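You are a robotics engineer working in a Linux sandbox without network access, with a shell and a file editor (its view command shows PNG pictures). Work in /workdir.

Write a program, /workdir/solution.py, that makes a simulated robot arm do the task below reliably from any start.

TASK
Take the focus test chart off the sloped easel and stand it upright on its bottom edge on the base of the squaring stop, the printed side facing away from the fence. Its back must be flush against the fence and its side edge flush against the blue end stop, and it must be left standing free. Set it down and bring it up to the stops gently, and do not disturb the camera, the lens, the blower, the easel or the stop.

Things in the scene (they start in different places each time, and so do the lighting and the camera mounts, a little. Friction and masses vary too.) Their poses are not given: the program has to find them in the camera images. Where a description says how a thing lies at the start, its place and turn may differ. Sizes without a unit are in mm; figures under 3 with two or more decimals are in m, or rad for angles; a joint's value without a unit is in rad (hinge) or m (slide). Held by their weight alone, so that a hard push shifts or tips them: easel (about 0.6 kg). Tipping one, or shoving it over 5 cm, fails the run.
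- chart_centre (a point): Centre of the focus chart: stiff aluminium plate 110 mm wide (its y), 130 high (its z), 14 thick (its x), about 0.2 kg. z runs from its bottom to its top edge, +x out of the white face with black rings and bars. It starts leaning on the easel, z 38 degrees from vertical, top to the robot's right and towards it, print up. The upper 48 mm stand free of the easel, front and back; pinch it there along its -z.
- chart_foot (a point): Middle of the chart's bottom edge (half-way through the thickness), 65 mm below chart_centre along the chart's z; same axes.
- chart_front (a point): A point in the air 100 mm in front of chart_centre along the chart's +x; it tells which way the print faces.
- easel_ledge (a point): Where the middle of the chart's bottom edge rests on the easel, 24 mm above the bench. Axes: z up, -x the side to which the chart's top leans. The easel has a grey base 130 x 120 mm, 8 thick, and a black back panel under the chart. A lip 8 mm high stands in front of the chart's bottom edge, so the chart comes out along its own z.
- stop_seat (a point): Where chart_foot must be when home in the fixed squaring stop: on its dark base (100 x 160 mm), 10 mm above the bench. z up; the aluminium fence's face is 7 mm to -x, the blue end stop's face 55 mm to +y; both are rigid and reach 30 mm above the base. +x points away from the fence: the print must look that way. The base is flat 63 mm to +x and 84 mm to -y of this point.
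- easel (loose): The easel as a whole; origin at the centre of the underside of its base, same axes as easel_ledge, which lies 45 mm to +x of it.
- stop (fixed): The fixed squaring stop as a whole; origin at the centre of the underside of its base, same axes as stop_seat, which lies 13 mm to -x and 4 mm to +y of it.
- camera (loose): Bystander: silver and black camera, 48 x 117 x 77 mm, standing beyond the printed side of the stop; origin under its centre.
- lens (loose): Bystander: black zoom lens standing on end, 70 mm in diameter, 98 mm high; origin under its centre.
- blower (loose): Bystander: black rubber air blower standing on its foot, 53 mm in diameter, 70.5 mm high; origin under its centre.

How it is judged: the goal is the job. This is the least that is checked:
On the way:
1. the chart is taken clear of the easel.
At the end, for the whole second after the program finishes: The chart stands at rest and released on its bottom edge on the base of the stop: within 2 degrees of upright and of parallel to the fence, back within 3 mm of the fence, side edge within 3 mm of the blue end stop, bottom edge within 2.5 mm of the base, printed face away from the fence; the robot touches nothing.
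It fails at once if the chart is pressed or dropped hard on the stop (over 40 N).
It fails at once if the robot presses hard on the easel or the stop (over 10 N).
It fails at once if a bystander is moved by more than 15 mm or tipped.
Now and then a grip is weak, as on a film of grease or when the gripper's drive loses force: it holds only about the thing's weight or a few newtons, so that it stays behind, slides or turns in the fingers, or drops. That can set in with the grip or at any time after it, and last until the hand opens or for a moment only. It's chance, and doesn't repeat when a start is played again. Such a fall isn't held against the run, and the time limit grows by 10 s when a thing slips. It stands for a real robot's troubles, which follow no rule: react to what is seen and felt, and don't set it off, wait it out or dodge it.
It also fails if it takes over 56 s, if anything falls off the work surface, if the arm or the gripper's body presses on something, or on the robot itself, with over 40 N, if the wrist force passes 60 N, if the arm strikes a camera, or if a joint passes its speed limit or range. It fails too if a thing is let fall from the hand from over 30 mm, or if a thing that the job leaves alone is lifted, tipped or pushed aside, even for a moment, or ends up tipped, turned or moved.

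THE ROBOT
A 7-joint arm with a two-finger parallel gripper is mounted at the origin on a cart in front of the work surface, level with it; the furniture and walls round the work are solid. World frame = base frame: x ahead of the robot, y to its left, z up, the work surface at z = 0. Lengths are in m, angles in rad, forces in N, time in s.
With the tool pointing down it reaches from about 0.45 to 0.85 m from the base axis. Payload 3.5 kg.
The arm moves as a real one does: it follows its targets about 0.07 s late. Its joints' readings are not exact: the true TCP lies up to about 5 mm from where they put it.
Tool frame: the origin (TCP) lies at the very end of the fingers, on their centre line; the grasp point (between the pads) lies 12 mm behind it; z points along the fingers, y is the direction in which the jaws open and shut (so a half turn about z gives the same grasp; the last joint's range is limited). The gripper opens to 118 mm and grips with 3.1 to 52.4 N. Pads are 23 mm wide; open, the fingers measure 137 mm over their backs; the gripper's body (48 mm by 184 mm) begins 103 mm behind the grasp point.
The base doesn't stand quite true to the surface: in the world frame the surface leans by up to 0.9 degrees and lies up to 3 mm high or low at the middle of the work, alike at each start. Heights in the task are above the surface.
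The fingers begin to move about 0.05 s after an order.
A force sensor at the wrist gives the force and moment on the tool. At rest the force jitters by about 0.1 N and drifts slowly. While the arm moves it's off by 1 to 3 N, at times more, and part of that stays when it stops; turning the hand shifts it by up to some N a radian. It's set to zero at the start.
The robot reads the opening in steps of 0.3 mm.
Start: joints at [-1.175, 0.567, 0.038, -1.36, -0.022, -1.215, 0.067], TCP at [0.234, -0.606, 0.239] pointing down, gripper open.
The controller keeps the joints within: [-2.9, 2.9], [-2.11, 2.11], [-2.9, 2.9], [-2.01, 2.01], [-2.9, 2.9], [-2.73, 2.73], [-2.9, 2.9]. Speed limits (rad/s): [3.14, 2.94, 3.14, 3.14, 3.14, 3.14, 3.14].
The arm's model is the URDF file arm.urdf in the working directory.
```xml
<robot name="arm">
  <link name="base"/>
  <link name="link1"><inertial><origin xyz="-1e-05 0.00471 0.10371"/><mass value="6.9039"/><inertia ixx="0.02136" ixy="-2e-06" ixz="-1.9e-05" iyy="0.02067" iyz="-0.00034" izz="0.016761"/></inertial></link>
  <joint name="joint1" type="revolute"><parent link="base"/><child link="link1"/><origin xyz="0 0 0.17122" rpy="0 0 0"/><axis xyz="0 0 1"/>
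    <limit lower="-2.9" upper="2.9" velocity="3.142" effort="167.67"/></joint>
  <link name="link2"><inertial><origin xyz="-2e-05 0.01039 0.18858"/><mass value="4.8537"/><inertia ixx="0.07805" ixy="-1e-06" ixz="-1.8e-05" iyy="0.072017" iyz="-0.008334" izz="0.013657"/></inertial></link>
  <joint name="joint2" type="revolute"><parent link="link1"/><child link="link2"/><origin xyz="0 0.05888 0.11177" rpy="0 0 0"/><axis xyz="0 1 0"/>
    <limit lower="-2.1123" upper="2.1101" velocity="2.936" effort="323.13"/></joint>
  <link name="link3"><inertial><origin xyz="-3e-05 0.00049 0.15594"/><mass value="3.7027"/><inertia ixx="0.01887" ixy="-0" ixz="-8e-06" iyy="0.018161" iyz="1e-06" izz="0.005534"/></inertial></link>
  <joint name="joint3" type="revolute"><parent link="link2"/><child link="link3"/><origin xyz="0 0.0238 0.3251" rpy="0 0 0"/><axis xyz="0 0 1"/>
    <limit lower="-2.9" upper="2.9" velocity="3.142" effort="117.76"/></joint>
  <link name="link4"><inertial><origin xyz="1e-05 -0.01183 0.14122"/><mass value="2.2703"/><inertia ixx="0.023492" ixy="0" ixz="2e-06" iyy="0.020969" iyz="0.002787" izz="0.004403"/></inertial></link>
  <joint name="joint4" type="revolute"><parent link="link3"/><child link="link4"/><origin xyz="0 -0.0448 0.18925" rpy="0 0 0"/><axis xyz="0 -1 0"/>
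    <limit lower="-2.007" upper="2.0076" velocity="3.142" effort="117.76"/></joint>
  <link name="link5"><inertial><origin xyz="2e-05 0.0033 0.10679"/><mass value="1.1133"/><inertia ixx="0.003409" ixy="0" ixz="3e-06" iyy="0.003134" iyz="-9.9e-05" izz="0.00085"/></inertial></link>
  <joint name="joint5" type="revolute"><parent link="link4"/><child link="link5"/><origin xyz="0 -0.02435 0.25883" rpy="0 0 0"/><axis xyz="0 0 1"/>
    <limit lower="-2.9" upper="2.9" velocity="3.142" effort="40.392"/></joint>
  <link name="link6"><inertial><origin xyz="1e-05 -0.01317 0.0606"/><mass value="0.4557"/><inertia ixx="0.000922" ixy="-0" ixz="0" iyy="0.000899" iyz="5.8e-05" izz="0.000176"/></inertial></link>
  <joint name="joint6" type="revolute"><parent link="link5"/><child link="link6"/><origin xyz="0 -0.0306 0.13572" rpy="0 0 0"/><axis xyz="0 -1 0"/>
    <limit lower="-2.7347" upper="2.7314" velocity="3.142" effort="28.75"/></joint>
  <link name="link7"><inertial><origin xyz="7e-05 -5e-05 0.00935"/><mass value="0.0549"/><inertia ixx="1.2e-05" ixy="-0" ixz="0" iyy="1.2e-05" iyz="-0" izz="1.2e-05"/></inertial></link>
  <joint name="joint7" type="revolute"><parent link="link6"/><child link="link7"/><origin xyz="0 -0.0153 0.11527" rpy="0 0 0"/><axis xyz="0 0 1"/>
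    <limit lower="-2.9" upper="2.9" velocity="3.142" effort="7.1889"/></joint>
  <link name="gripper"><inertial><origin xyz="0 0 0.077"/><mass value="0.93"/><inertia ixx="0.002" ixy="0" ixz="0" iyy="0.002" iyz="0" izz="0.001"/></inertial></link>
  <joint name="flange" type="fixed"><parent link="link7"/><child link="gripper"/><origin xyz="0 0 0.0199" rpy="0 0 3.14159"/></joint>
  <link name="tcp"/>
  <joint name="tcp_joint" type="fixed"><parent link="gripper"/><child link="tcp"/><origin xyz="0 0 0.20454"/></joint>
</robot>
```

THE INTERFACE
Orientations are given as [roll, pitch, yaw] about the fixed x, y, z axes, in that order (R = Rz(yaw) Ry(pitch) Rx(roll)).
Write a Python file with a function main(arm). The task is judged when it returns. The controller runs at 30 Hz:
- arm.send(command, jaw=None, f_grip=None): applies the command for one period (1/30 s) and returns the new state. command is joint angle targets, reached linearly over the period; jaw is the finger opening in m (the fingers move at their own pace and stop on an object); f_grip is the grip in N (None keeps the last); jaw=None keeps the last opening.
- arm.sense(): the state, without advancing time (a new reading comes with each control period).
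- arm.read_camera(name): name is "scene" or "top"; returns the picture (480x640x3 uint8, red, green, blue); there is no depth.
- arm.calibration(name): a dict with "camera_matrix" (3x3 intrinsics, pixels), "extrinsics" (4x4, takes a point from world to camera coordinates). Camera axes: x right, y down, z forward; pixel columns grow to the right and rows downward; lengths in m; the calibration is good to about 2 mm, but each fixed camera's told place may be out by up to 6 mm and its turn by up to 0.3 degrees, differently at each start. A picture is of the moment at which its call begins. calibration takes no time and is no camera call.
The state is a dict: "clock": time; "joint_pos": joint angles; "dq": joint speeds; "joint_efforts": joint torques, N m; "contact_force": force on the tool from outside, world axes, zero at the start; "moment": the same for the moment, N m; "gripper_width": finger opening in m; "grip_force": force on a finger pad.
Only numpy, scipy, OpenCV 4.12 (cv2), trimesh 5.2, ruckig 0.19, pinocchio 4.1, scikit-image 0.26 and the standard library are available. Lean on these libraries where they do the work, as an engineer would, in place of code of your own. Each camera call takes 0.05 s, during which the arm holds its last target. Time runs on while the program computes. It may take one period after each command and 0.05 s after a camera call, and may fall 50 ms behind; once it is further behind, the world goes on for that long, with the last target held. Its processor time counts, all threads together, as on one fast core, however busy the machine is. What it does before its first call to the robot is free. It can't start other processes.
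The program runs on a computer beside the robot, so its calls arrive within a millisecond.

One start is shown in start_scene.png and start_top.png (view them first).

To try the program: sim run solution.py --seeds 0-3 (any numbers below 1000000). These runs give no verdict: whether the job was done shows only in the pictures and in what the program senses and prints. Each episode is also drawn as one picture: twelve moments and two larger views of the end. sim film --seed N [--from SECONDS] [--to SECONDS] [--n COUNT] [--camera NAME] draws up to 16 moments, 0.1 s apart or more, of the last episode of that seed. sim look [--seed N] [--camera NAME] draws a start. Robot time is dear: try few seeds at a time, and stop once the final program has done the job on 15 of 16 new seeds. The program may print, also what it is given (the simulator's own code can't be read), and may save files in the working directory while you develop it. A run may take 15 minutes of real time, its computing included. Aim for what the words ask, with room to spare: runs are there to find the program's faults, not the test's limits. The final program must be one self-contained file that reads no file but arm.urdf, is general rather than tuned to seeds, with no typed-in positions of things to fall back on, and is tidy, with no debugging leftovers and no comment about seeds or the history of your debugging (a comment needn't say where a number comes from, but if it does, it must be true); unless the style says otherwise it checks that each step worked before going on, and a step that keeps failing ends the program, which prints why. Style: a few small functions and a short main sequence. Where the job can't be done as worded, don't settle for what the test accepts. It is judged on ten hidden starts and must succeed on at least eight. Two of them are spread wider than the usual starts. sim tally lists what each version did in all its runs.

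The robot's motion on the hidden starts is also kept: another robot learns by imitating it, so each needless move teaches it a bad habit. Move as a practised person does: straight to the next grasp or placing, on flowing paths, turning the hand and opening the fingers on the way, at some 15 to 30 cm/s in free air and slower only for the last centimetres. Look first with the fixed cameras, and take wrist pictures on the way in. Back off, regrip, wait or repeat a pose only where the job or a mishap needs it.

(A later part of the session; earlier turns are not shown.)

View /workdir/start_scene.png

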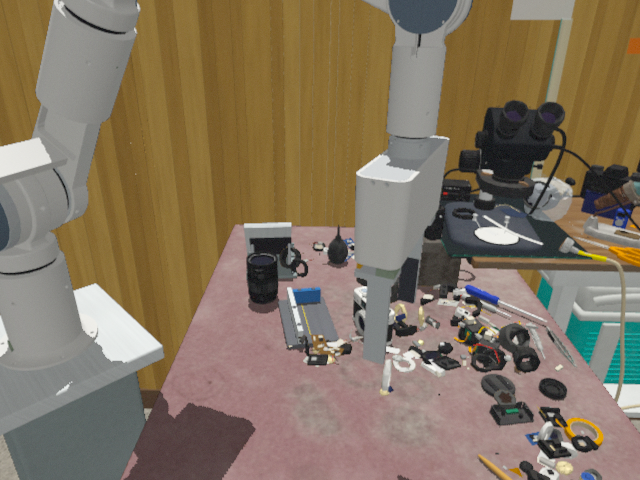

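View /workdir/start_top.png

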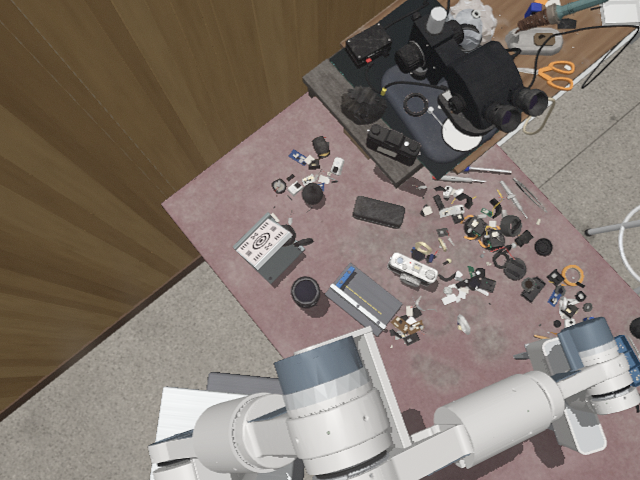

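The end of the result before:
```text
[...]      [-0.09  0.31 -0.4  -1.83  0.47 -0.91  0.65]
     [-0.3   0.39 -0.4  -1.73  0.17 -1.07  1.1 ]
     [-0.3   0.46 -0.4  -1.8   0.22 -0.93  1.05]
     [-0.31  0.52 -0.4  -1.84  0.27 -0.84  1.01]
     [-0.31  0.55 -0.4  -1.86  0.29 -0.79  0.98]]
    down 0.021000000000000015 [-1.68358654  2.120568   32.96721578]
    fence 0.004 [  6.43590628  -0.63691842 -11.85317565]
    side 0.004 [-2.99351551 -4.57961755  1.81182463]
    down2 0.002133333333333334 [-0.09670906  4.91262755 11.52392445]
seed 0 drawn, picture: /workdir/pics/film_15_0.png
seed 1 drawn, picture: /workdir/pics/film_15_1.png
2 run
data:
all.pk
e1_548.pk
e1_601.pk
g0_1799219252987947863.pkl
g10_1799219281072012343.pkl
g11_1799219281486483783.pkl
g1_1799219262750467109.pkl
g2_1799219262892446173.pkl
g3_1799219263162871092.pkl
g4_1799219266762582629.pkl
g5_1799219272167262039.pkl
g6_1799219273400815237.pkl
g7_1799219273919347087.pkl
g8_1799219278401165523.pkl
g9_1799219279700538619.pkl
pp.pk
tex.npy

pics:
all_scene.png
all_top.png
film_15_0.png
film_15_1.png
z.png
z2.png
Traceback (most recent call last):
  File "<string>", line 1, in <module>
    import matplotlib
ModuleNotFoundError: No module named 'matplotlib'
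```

```bash
cd /workdir; cat > dev/plot.py <<'E'
import pickle,sys,cv2,numpy as np
def plot(d,out,t0=0,t1=1e9):
    L=[l for l in d['log'] if t0<=l['clock']<=t1];R=d['seat'][:3,:3]
    t=np.array([l['clock'] for l in L]);g=lambda k:np.array([l[k] for l in L])
    rows=[('F seat',g('contact_force')@R,8),('M',g('moment')@R,1.5),('width mm / grip',np.c_[g('gripper_width')*1000,g('grip_force')],60),('tcp vel cm/s',np.gradient(g('tcp')[:,:3,3],t,axis=0)@R*100,30)]
    W,H=1900,270;im=np.full((H*len(rows),W,3),255,np.uint8);x=(t-t[0])/(t[-1]-t[0])*(W-1)
    for i,(n,Y,m) in enumerate(rows):
        sub=im[i*H:(i+1)*H];y=lambda v:H/2-np.clip(v/m,-1,1)*H/2
        for k in np.linspace(-m,m,9):cv2.line(sub,(0,int(y(k))),(W,int(y(k))),(220,220,220));cv2.putText(sub,f'{k:g}',(0,int(y(k))),0,.4,(0,0,0))
        for c,col in zip(Y.T,[(0,0,255),(0,160,0),(255,0,0)]):cv2.polylines(sub,[np.c_[x,y(c)].astype(np.int32)],False,col,1,cv2.LINE_AA)
        cv2.putText(sub,n,(40,15),0,.5,(0,0,0))
    for j in range(1,len(L)):
        if L[j]['tag']!=L[j-1]['tag']:cv2.line(im,(int(x[j]),0),(int(x[j]),H*4),(180,180,180));cv2.putText(im,f"{L[j]['tag']} {t[j]:.1f}",(int(x[j]),H*3-10-15*(j%5)),0,.4,(0,0,0))
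    cv2.imwrite(out,im)
if __name__=='__main__':plot(pickle.load(open(sys.argv[1],'rb')),sys.argv[2],*map(float,sys.argv[3:]))
E
python3 dev/plot.py data/e1_548.pk pics/z.png;python3 dev/plot.py data/e1_601.pk pics/z2.png
```

View /workdir/pics/z.png

View /workdir/pics/z2.png

View /workdir/pics/film_15_0.png

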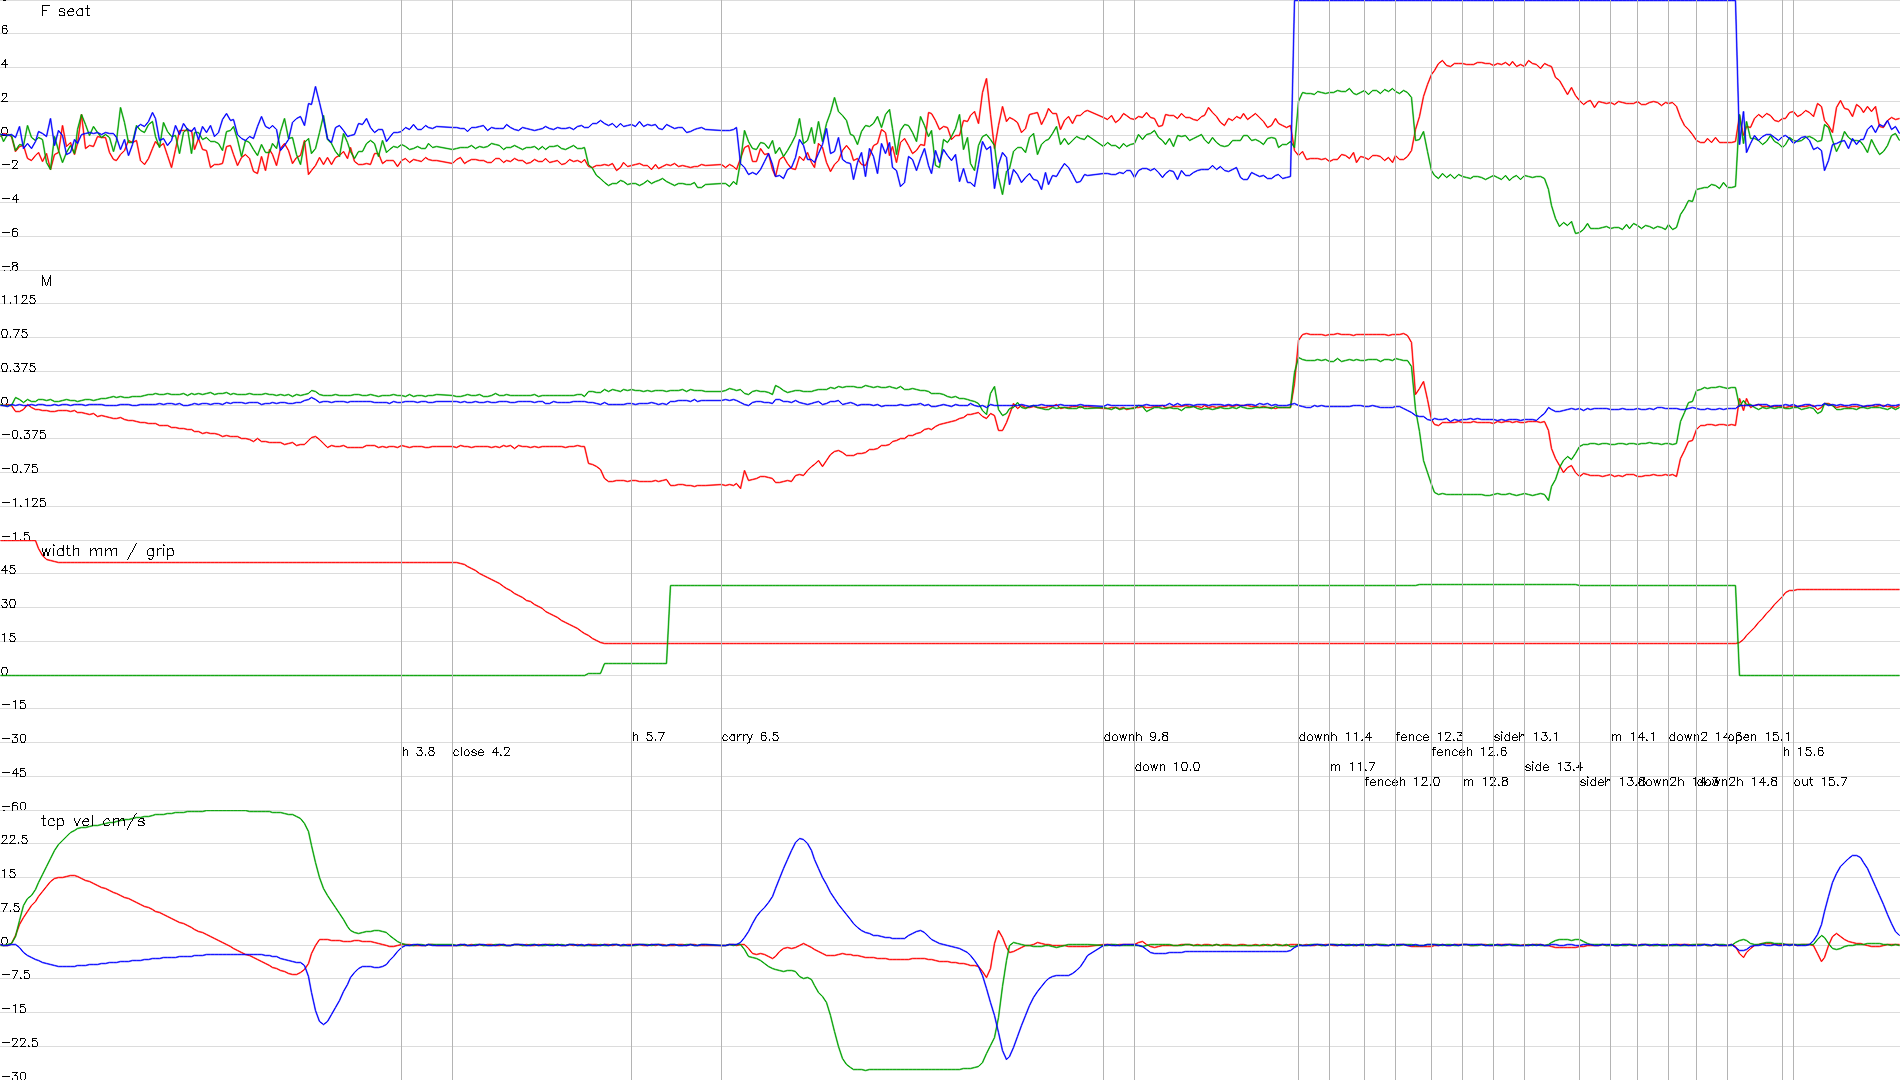

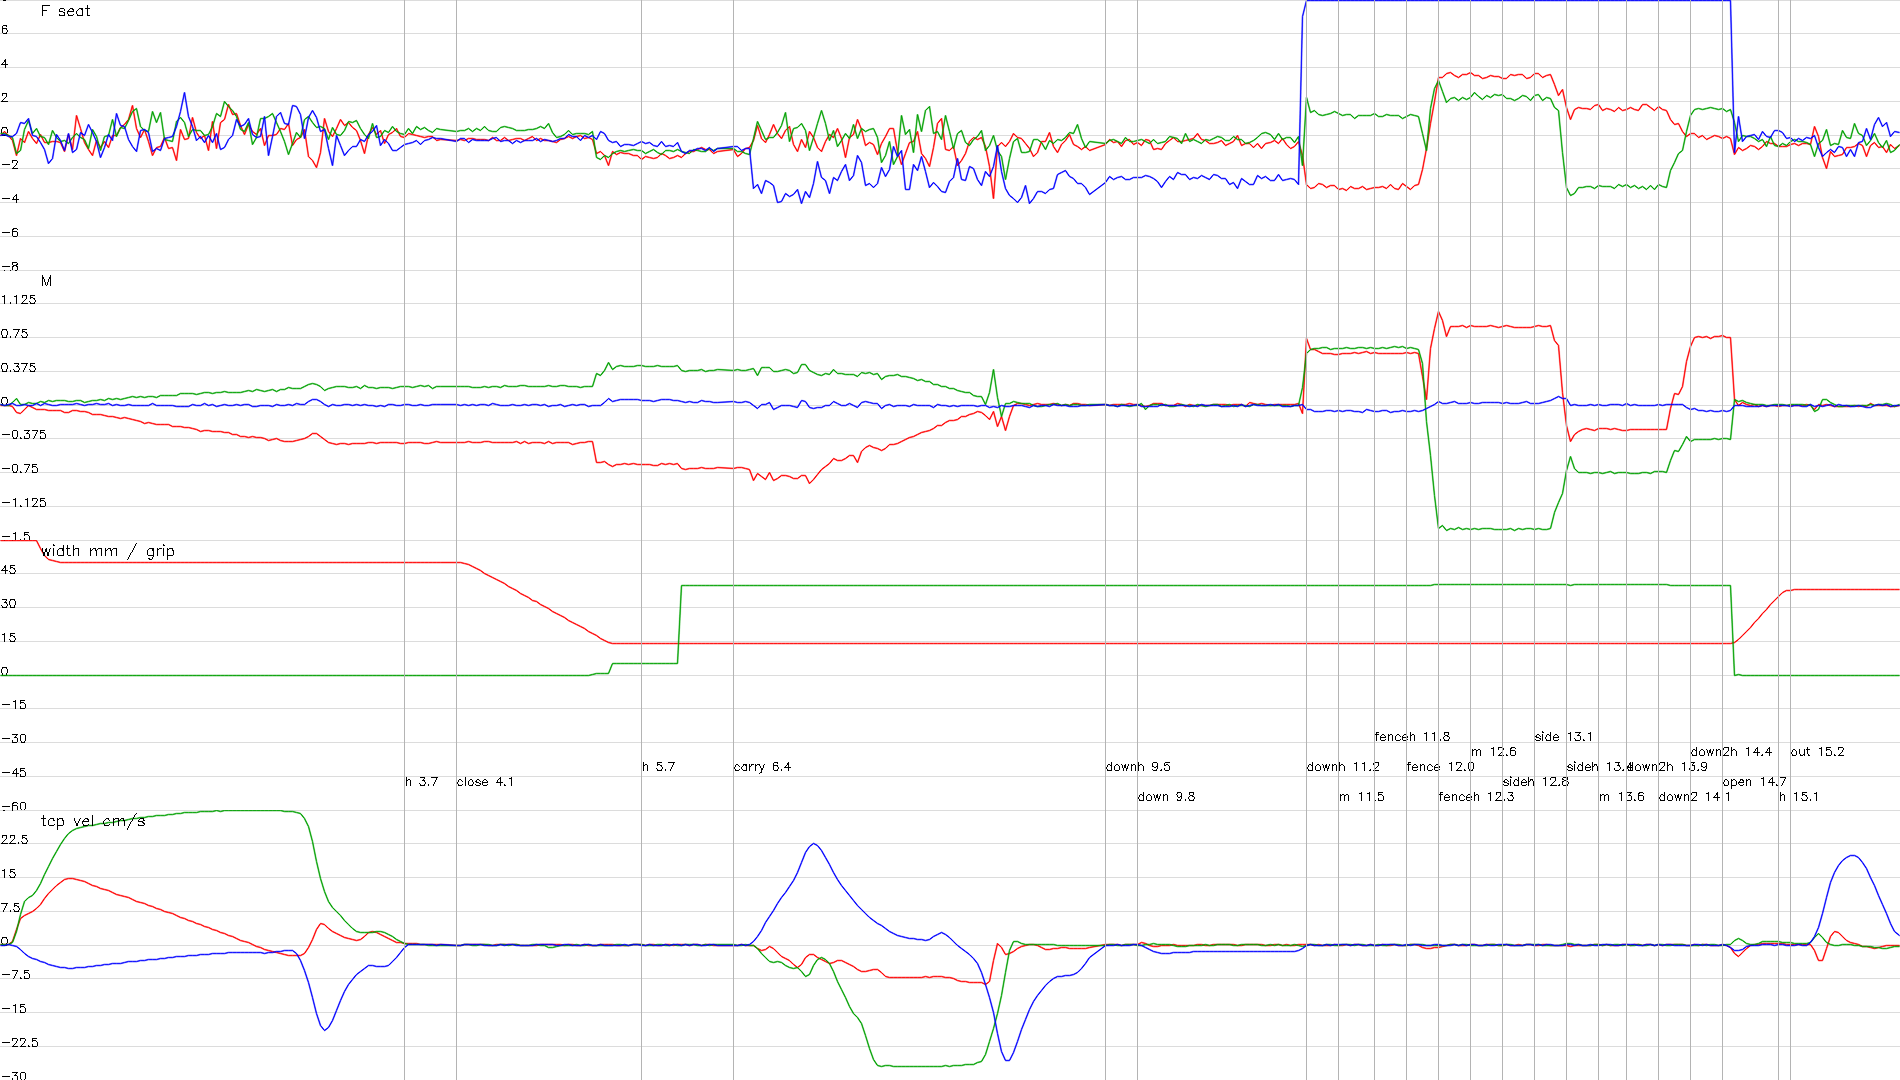

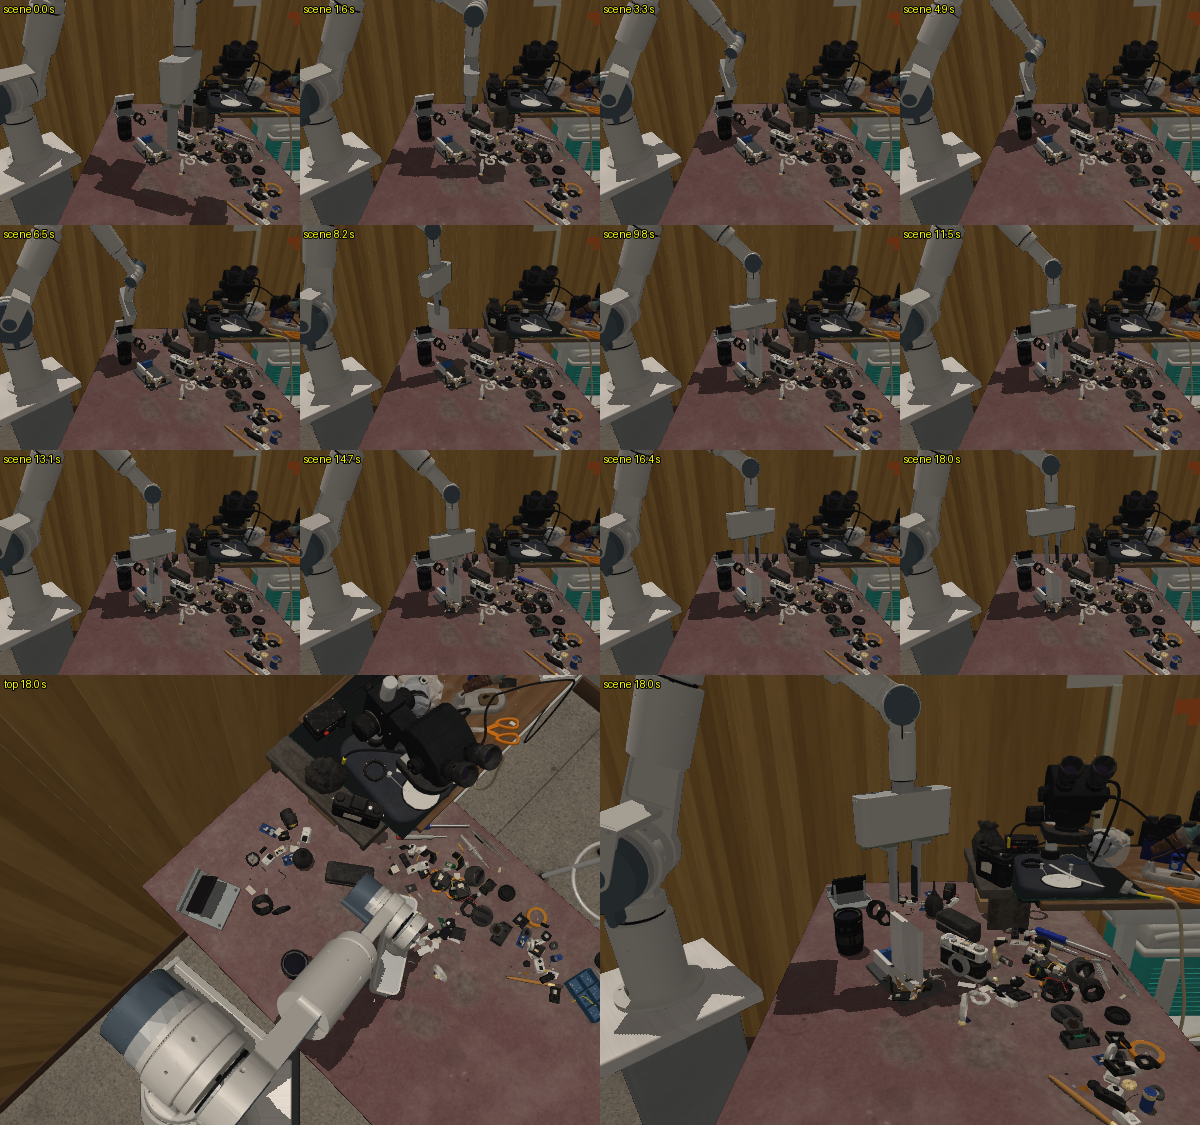

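```bash
cd /workdir; cat > dev/num.py <<'E'
import sys,pickle;sys.path.insert(0,'dev')
exec(open('dev/vis.py').read());exec(open('dev/mot.py').read())
np.set_printoptions(suppress=True,linewidth=200,precision=2,floatmode='fixed',sign=' ')
d=pickle.load(open(sys.argv[1],'rb'));t0,t1=map(float,sys.argv[2:4]);st=int(sys.argv[4]) if len(sys.argv)>4 else 1
S=np.linalg.inv(d['seat']);R=d['seat'][:3,:3]
for l in [l for l in d['log'] if t0<=l['clock']<=t1][::st]:
    print(f"{l['clock']:.2f} {l['tag']:7}",(S@fk(l['cmd']))[:3,3]*1e3,(S@l['tcp'])[:3,3]*1e3,l['contact_force']@R,l['moment']@R,((l['cmd']-l['joint_pos'])*1e3).round(1),round(l['gripper_width']*1e3,1))
E
python3 dev/num.py data/e1_548.pk 9.6 10.4 2; python3 dev/num.py data/e1_548.pk 11.2 11.5; python3 dev/num.py data/e1_548.pk 11.5 16.2 3
python3 - <<'E'
import pickle,cv2,numpy as np
r=[]
for f in('548','601'):
    p=pickle.load(open(f'data/e1_{f}.pk','rb'))['pics']
    r.append(np.hstack([cv2.resize(p[k][y:y+170,x:x+130,::-1],None,fx=3,fy=3,interpolation=cv2.INTER_CUBIC) for k,x,y in(('pretop',180,160),('prescene',210,140),('gripscene',210,140),('overscene',260,200),('endscene',260,200))]))
cv2.imwrite('pics/z.png',np.vstack(r))
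E
```

View /workdir/pics/z.png

```text
9.62 carry   [ 16.00 -16.00 107.00] [ 15.69 -16.03 107.61] [ 1.46 -0.04 -2.40] [-0.02 -0.04 -0.01] [ 0.40  0.90 -0.00 -0.60 -0.10  2.20 -0.50] 13.8
9.79 downh   [ 16.00 -16.00 107.00] [ 15.85 -16.11 106.94] [ 0.91 -0.45 -2.28] [-0.03 -0.04  0.00] [ 0.40 -0.20 -0.00 -0.10 -0.10  0.30 -0.50] 13.8
9.86 downh   [ 16.00 -16.00 107.00] [ 15.86 -16.11 106.92] [ 0.76 -0.61 -2.36] [-0.03 -0.03 -0.00] [ 0.40 -0.20 -0.00 -0.10 -0.10  0.20 -0.50] 13.8
9.93 downh   [ 16.00 -16.00 107.00] [ 15.87 -16.11 106.91] [ 1.30 -0.53 -2.27] [-0.03 -0.04 -0.01] [ 0.40 -0.20 -0.00 -0.10 -0.10  0.10 -0.60] 13.8
9.99 downh   [ 16.00 -16.00 107.00] [ 15.91 -16.16 106.92] [ 1.00 -0.56 -2.13] [-0.03 -0.04 -0.01] [ 0.40 -0.20 -0.00 -0.10 -0.10  0.10 -0.60] 13.8
10.06 down    [ 16.00 -16.01 106.00] [ 16.00 -16.21 106.93] [ 1.12  0.00 -2.08] [-0.03 -0.01 -0.01] [ 0.40  1.30 -0.00 -0.90 -0.10  2.00 -0.60] 13.8
10.12 down    [ 16.01 -16.02 105.00] [ 16.49 -16.43 106.75] [ 1.33  0.05 -2.01] [-0.03 -0.07  0.00] [ 0.40  2.50 -0.00 -1.60 -0.10  2.20 -0.60] 13.8
10.19 down    [ 16.01 -16.02 104.00] [ 16.21 -16.31 105.69] [ 0.96  0.27 -1.99] [-0.01 -0.03 -0.00] [ 0.40  2.70 -0.00 -1.10 -0.10  2.30 -0.60] 13.8
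10.26 down    [ 16.02 -16.03 103.00] [ 16.00 -16.19 104.41] [ 0.57 -0.32 -2.50] [-0.01 -0.04 -0.01] [ 0.40  2.30 -0.00 -0.80 -0.10  2.40 -0.60] 13.8
10.32 down    [ 16.02 -16.04 102.00] [ 15.95 -16.18 103.15] [ 1.14 -0.22 -2.09] [-0.02 -0.03  0.01] [ 0.40  1.80 -0.00 -0.80 -0.00  2.30 -0.60] 13.8
10.39 down    [ 16.03 -16.05 101.00] [ 15.92 -16.19 102.04] [ 0.95 -0.05 -2.66] [-0.02 -0.04  0.01] [ 0.40  1.60 -0.00 -0.80 -0.00  2.30 -0.70] 13.8
11.22 down    [ 16.09 -16.15  88.50] [ 15.98 -16.35  89.48] [ 0.97 -0.22 -2.40] [-0.03 -0.02  0.00] [ 0.40  1.50 -0.00 -0.80  0.20  2.30 -0.00] 13.8
11.26 down    [ 16.09 -16.16  88.00] [ 15.99 -16.36  88.98] [ 0.68 -0.72 -2.32] [-0.03 -0.03 -0.00] [ 0.40  1.40 -0.00 -0.80  0.20  2.20 -0.00] 13.8
11.29 down    [ 16.09 -16.16  87.50] [ 15.98 -16.37  88.48] [ 0.54 -0.58 -2.57] [-0.03 -0.03 -0.01] [ 0.40  1.50  0.00 -0.80  0.20  2.30 -0.00] 13.8
11.32 down    [ 16.10 -16.16  87.00] [ 15.98 -16.38  87.98] [ 0.45 -0.54 -2.51] [-0.03 -0.03 -0.00] [ 0.40  1.50 -0.00 -0.80  0.20  2.20 -0.00] 13.8
11.36 down    [ 16.10 -16.17  86.50] [ 15.97 -16.36  87.46] [ 0.58 -0.38 -2.46] [-0.03 -0.03  0.00] [ 0.40  1.40 -0.00 -0.80  0.30  2.20 -0.10] 13.8
11.39 down    [ 16.10 -16.17  86.00] [ 16.06 -16.56  87.18] [-0.93 -0.72 14.00] [ 0.23  0.37  0.01] [ 0.40  1.70  0.10 -1.10  0.40  2.50 -0.00] 13.8
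11.43 downh   [ 16.10 -16.17  86.00] [ 16.08 -16.58  87.15] [-1.20  1.99 25.45] [ 0.72  0.53 -0.01] [ 0.40  1.50  0.00 -1.20  0.60  2.50 -0.00] 13.8
11.46 downh   [ 16.10 -16.17  86.00] [ 16.10 -16.55  87.13] [-1.01  2.49 25.12] [ 0.78  0.50 -0.02] [ 0.30  1.50  0.00 -1.20  0.70  2.50 -0.00] 13.8
11.49 downh   [ 16.10 -16.17  86.00] [ 16.08 -16.58  87.14] [-1.44  2.47 24.89] [ 0.79  0.50 -0.02] [ 0.40  1.50  0.00 -1.20  0.70  2.50 -0.10] 13.8
11.53 downh   [ 16.10 -16.17  86.00] [ 16.11 -16.57  87.13] [-1.37  2.44 24.78] [ 0.78  0.49 -0.02] [ 0.40  1.50  0.00 -1.20  0.70  2.50 -0.00] 13.8
11.62 downh   [ 16.10 -16.17  86.00] [ 16.09 -16.57  87.15] [-1.48  2.50 24.92] [ 0.78  0.50 -0.01] [ 0.40  1.50  0.00 -1.20  0.70  2.60 -0.00] 13.8
11.72 m       [ 16.10 -16.17  86.11] [ 16.09 -16.59  87.16] [-1.46  2.50 24.82] [ 0.79  0.49 -0.02] [ 0.40  1.40  0.10 -1.10  0.70  2.30 -0.10] 13.8
11.82 m       [ 16.10 -16.16  87.16] [ 16.09 -16.58  87.14] [-1.22  2.59 24.96] [ 0.78  0.49 -0.02] [ 0.40 -0.20  0.00 -0.30  0.60 -0.10 -0.00] 13.8
11.93 m       [ 16.09 -16.16  87.96] [ 16.07 -16.59  87.13] [-1.60  2.40 24.81] [ 0.79  0.50 -0.01] [ 0.40 -1.40  0.10  0.40  0.70 -1.90  0.00] 13.8
12.03 fenceh  [ 16.09 -16.16  88.00] [ 16.09 -16.58  87.14] [-1.45  2.42 24.61] [ 0.78  0.51 -0.01] [ 0.40 -1.50  0.00  0.40  0.60 -2.10  0.00] 13.8
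12.12 fenceh  [ 16.09 -16.16  88.00] [ 16.08 -16.59  87.14] [-1.28  2.44 24.78] [ 0.79  0.48 -0.03] [ 0.40 -1.50  0.10  0.40  0.70 -2.00 -0.00] 13.8
12.22 fenceh  [ 16.09 -16.16  88.00] [ 16.08 -16.57  87.12] [-1.64  2.73 24.72] [ 0.79  0.50 -0.02] [ 0.40 -1.50  0.00  0.40  0.60 -2.10 -0.00] 13.8
12.32 fence   [ 14.59 -16.16  88.00] [ 16.11 -16.57  87.15] [-1.48  2.64 24.74] [ 0.79  0.49 -0.04] [-0.90 -3.30  0.00 -3.20  0.60 -0.30 -1.00] 13.8
12.43 fence   [ 13.09 -16.16  88.00] [ 15.85 -16.55  87.12] [ 0.36 -0.35 25.64] [ 0.12 -0.05 -0.11] [-2.10 -4.90  0.10 -6.20  0.70  1.20 -1.30] 13.8
12.53 fence   [ 11.59 -16.16  88.00] [ 15.47 -16.59  87.13] [ 2.98 -0.99 20.85] [ 0.06 -0.75 -0.16] [-3.40 -5.30  0.50 -6.90  0.70 -0.60 -1.60] 13.8
12.62 fenceh  [ 11.59 -16.16  88.00] [ 15.27 -16.53  87.13] [ 4.24 -2.61 17.79] [-0.23 -1.00 -0.16] [-3.30 -4.20  0.50 -4.70  0.70 -3.50 -0.80] 13.8
12.72 fenceh  [ 11.59 -16.16  88.00] [ 15.25 -16.53  87.10] [ 4.08 -2.35 18.53] [-0.20 -0.99 -0.18] [-3.30 -4.20  0.50 -4.60  0.70 -3.60 -0.80] 13.8
12.82 m       [ 11.61 -16.16  88.00] [ 15.27 -16.57  87.12] [ 4.25 -2.43 18.45] [-0.20 -0.99 -0.16] [-3.30 -4.20  0.60 -4.60  0.70 -3.70 -0.70] 13.8
12.93 m       [ 12.04 -16.16  88.00] [ 15.27 -16.55  87.13] [ 4.15 -2.46 18.44] [-0.19 -1.00 -0.16] [-3.00 -3.60  0.60 -3.60  0.70 -4.20 -0.40] 13.8
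13.03 m       [ 12.55 -16.15  88.00] [ 15.29 -16.55  87.14] [ 4.24 -2.64 18.42] [-0.19 -1.01 -0.16] [-2.50 -3.00  0.60 -2.40  0.70 -4.80  0.00] 13.8
13.12 sideh   [ 12.59 -16.15  88.00] [ 15.25 -16.56  87.13] [ 4.25 -2.54 18.50] [-0.19 -0.98 -0.17] [-2.50 -3.00  0.60 -2.30  0.70 -4.80  0.10] 13.8
13.22 sideh   [ 12.59 -16.15  88.00] [ 15.28 -16.57  87.13] [ 4.12 -2.72 18.53] [-0.19 -0.98 -0.16] [-2.50 -3.00  0.60 -2.30  0.70 -4.80  0.10] 13.8
13.32 sideh   [ 12.59 -16.15  88.00] [ 15.26 -16.55  87.13] [ 4.16 -2.61 18.37] [-0.19 -0.99 -0.18] [-2.50 -3.00  0.60 -2.30  0.70 -4.80  0.10] 13.8
13.43 side    [ 12.59 -14.66  88.00] [ 15.26 -16.56  87.12] [ 4.23 -2.53 18.51] [-0.18 -1.00 -0.16] [ 0.10 -4.00  0.60 -4.30  0.70 -3.80  2.70] 13.8
13.53 side    [ 12.59 -13.16  88.00] [ 15.30 -16.55  87.15] [ 4.21 -2.56 18.69] [-0.18 -0.99 -0.09] [ 2.70 -5.00  0.60 -6.30  0.70 -2.90  4.20] 13.8
13.62 side    [ 12.59 -11.66  88.00] [ 14.99 -16.21  87.13] [ 3.43 -4.95 18.84] [-0.59 -0.82 -0.07] [ 4.40 -5.30  0.60 -6.60  1.80 -3.20  4.30] 13.8
13.72 side    [ 12.59 -10.16  88.00] [ 14.40 -15.03  87.13] [ 2.40 -5.37 18.75] [-0.70 -0.58 -0.05] [ 5.10 -5.10  0.80 -6.20  2.40 -2.70  4.40] 13.8
13.82 sideh   [12.59 -9.16 88.00] [ 13.89 -13.93  87.13] [ 2.02 -5.78 19.00] [-0.80 -0.46 -0.04] [ 4.40 -4.80  1.60 -5.40  2.40 -2.70  3.60] 13.8
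13.93 sideh   [12.59 -9.16 88.00] [ 13.70 -13.32  87.15] [ 2.02 -5.55 19.09] [-0.78 -0.43 -0.05] [ 3.40 -4.30  1.80 -4.50  2.40 -2.80  2.80] 13.8
14.03 sideh   [12.59 -9.16 88.00] [ 13.72 -13.30  87.14] [ 1.92 -5.46 18.94] [-0.79 -0.43 -0.04] [ 3.40 -4.30  1.70 -4.50  2.40 -2.80  2.70] 13.8
14.12 m       [12.59 -9.21 88.00] [ 13.73 -13.31  87.17] [ 1.82 -5.46 18.87] [-0.79 -0.44 -0.05] [ 3.30 -4.20  1.70 -4.40  2.40 -2.80  2.60] 13.8
14.22 m       [12.59 -9.54 88.00] [ 13.70 -13.32  87.15] [ 1.87 -5.28 18.93] [-0.77 -0.44 -0.05] [ 2.70 -4.00  1.80 -4.00  2.40 -3.00  2.00] 13.8
14.32 down2h  [12.59 -9.66 88.00] [ 13.70 -13.30  87.14] [ 2.00 -5.35 18.84] [-0.79 -0.44 -0.04] [ 2.50 -4.00  1.70 -3.80  2.40 -3.10  1.80] 13.8
14.43 down2h  [12.59 -9.66 88.00] [ 13.72 -13.31  87.15] [ 1.92 -5.45 18.83] [-0.78 -0.42 -0.04] [ 2.50 -4.00  1.70 -3.90  2.40 -3.10  1.80] 13.8
14.53 down2h  [12.59 -9.66 88.00] [ 13.71 -13.34  87.15] [ 1.75 -5.51 19.07] [-0.78 -0.44 -0.03] [ 2.60 -4.00  1.80 -3.90  2.40 -3.10  1.80] 13.8
14.62 down2   [12.59 -9.66 87.47] [ 13.71 -13.30  87.13] [ 1.92 -5.58 18.80] [-0.78 -0.43 -0.04] [ 2.50 -3.20  1.70 -4.30  2.40 -1.90  1.80] 13.8
14.72 down2   [12.60 -9.67 86.67] [ 13.80 -13.34  87.13] [ 0.54 -4.37 19.76] [-0.50 -0.08 -0.04] [ 2.50 -2.00  1.80 -4.90  2.40 -0.40  1.80] 13.8
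14.82 down2h  [12.60 -9.67 86.13] [ 13.84 -13.36  87.11] [-0.33 -3.24 29.07] [-0.27  0.16 -0.04] [ 2.50 -1.00  1.80 -4.90  2.50  0.20  1.80] 13.8
14.93 down2h  [12.60 -9.67 86.13] [ 13.85 -13.37  87.12] [-0.23 -3.09 29.42] [-0.22  0.19 -0.04] [ 2.50 -1.00  1.70 -5.00  2.40  0.20  1.80] 13.8
15.03 down2h  [12.60 -9.67 86.13] [ 13.85 -13.37  87.10] [-0.43 -3.20 29.58] [-0.22  0.20 -0.04] [ 2.50 -1.00  1.80 -4.90  2.40  0.10  1.80] 13.8
15.12 open    [12.60 -9.67 86.13] [ 13.83 -13.38  87.09] [-0.46 -3.09 29.56] [-0.22  0.20 -0.04] [ 2.50 -1.10  1.80 -4.90  2.50  0.10  1.80] 13.8
15.22 open    [12.60 -9.67 86.13] [ 12.53 -12.64  86.29] [-0.06 -0.47  1.42] [-0.06  0.05 -0.01] [ 2.50 -1.20  1.70 -2.30  2.30 -0.40  1.80] 15.9
15.32 open    [12.60 -9.67 86.13] [ 11.25 -11.95  85.62] [ 0.97 -0.22 -0.00] [-0.00 -0.02 -0.01] [ 2.50 -1.30  1.60 -0.00  2.30 -0.40  1.80] 21.2
15.43 open    [12.60 -9.67 86.13] [ 11.41 -11.67  85.62] [ 1.28 -0.37  0.03] [-0.02 -0.04  0.01] [ 1.90 -1.30  1.50 -0.00  2.30 -0.50  1.80] 27.1
15.53 open    [12.60 -9.67 86.13] [ 11.62 -11.23  85.60] [ 0.82 -0.51 -0.33] [-0.02 -0.03 -0.01] [ 0.90 -1.30  1.50  0.00  2.20 -0.40  1.00] 33.3
15.62 h       [12.60 -9.67 86.13] [ 11.77 -10.99  85.59] [ 1.32 -0.12 -0.19] [-0.01 -0.04 -0.00] [ 0.40 -1.40  1.60 -0.00  2.20 -0.40  0.70] 37.4
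15.72 out     [12.64 -9.69 86.66] [ 11.80 -10.86  85.57] [ 1.23 -0.33 -0.14] [-0.02 -0.05 -0.00] [ 0.10 -2.10  1.60  0.60  2.30 -1.70  0.50] 37.9
15.82 out     [12.96 -9.84 90.60] [ 11.86 -10.84  85.67] [ 1.07 -0.19 -0.83] [-0.01 -0.04 -0.02] [ -0.00  -7.40   1.60   4.80   2.20 -11.40   0.30] 37.9
15.93 out     [ 13.61 -10.14 100.27] [ 9.22 -9.27 89.15] [ 0.87  0.62 -2.13] [ 0.02  0.01  0.01] [ -0.10 -14.20   1.60  14.30   0.90 -21.20   0.20] 37.9
16.02 out     [ 14.28 -10.44 115.77] [ 10.06  -9.41 101.44] [ 1.61 -1.00 -0.50] [-0.03 -0.05 -0.01] [ -0.30 -18.30   1.60  17.70   0.40 -28.60   0.30] 37.9
16.12 out     [ 14.48 -10.54 134.98] [ 11.68 -10.01 119.33] [ 1.51 -0.16 -0.82] [-0.02 -0.03 -0.00] [ -0.50 -19.70   1.50  18.80   0.10 -34.00   0.30] 37.9
```

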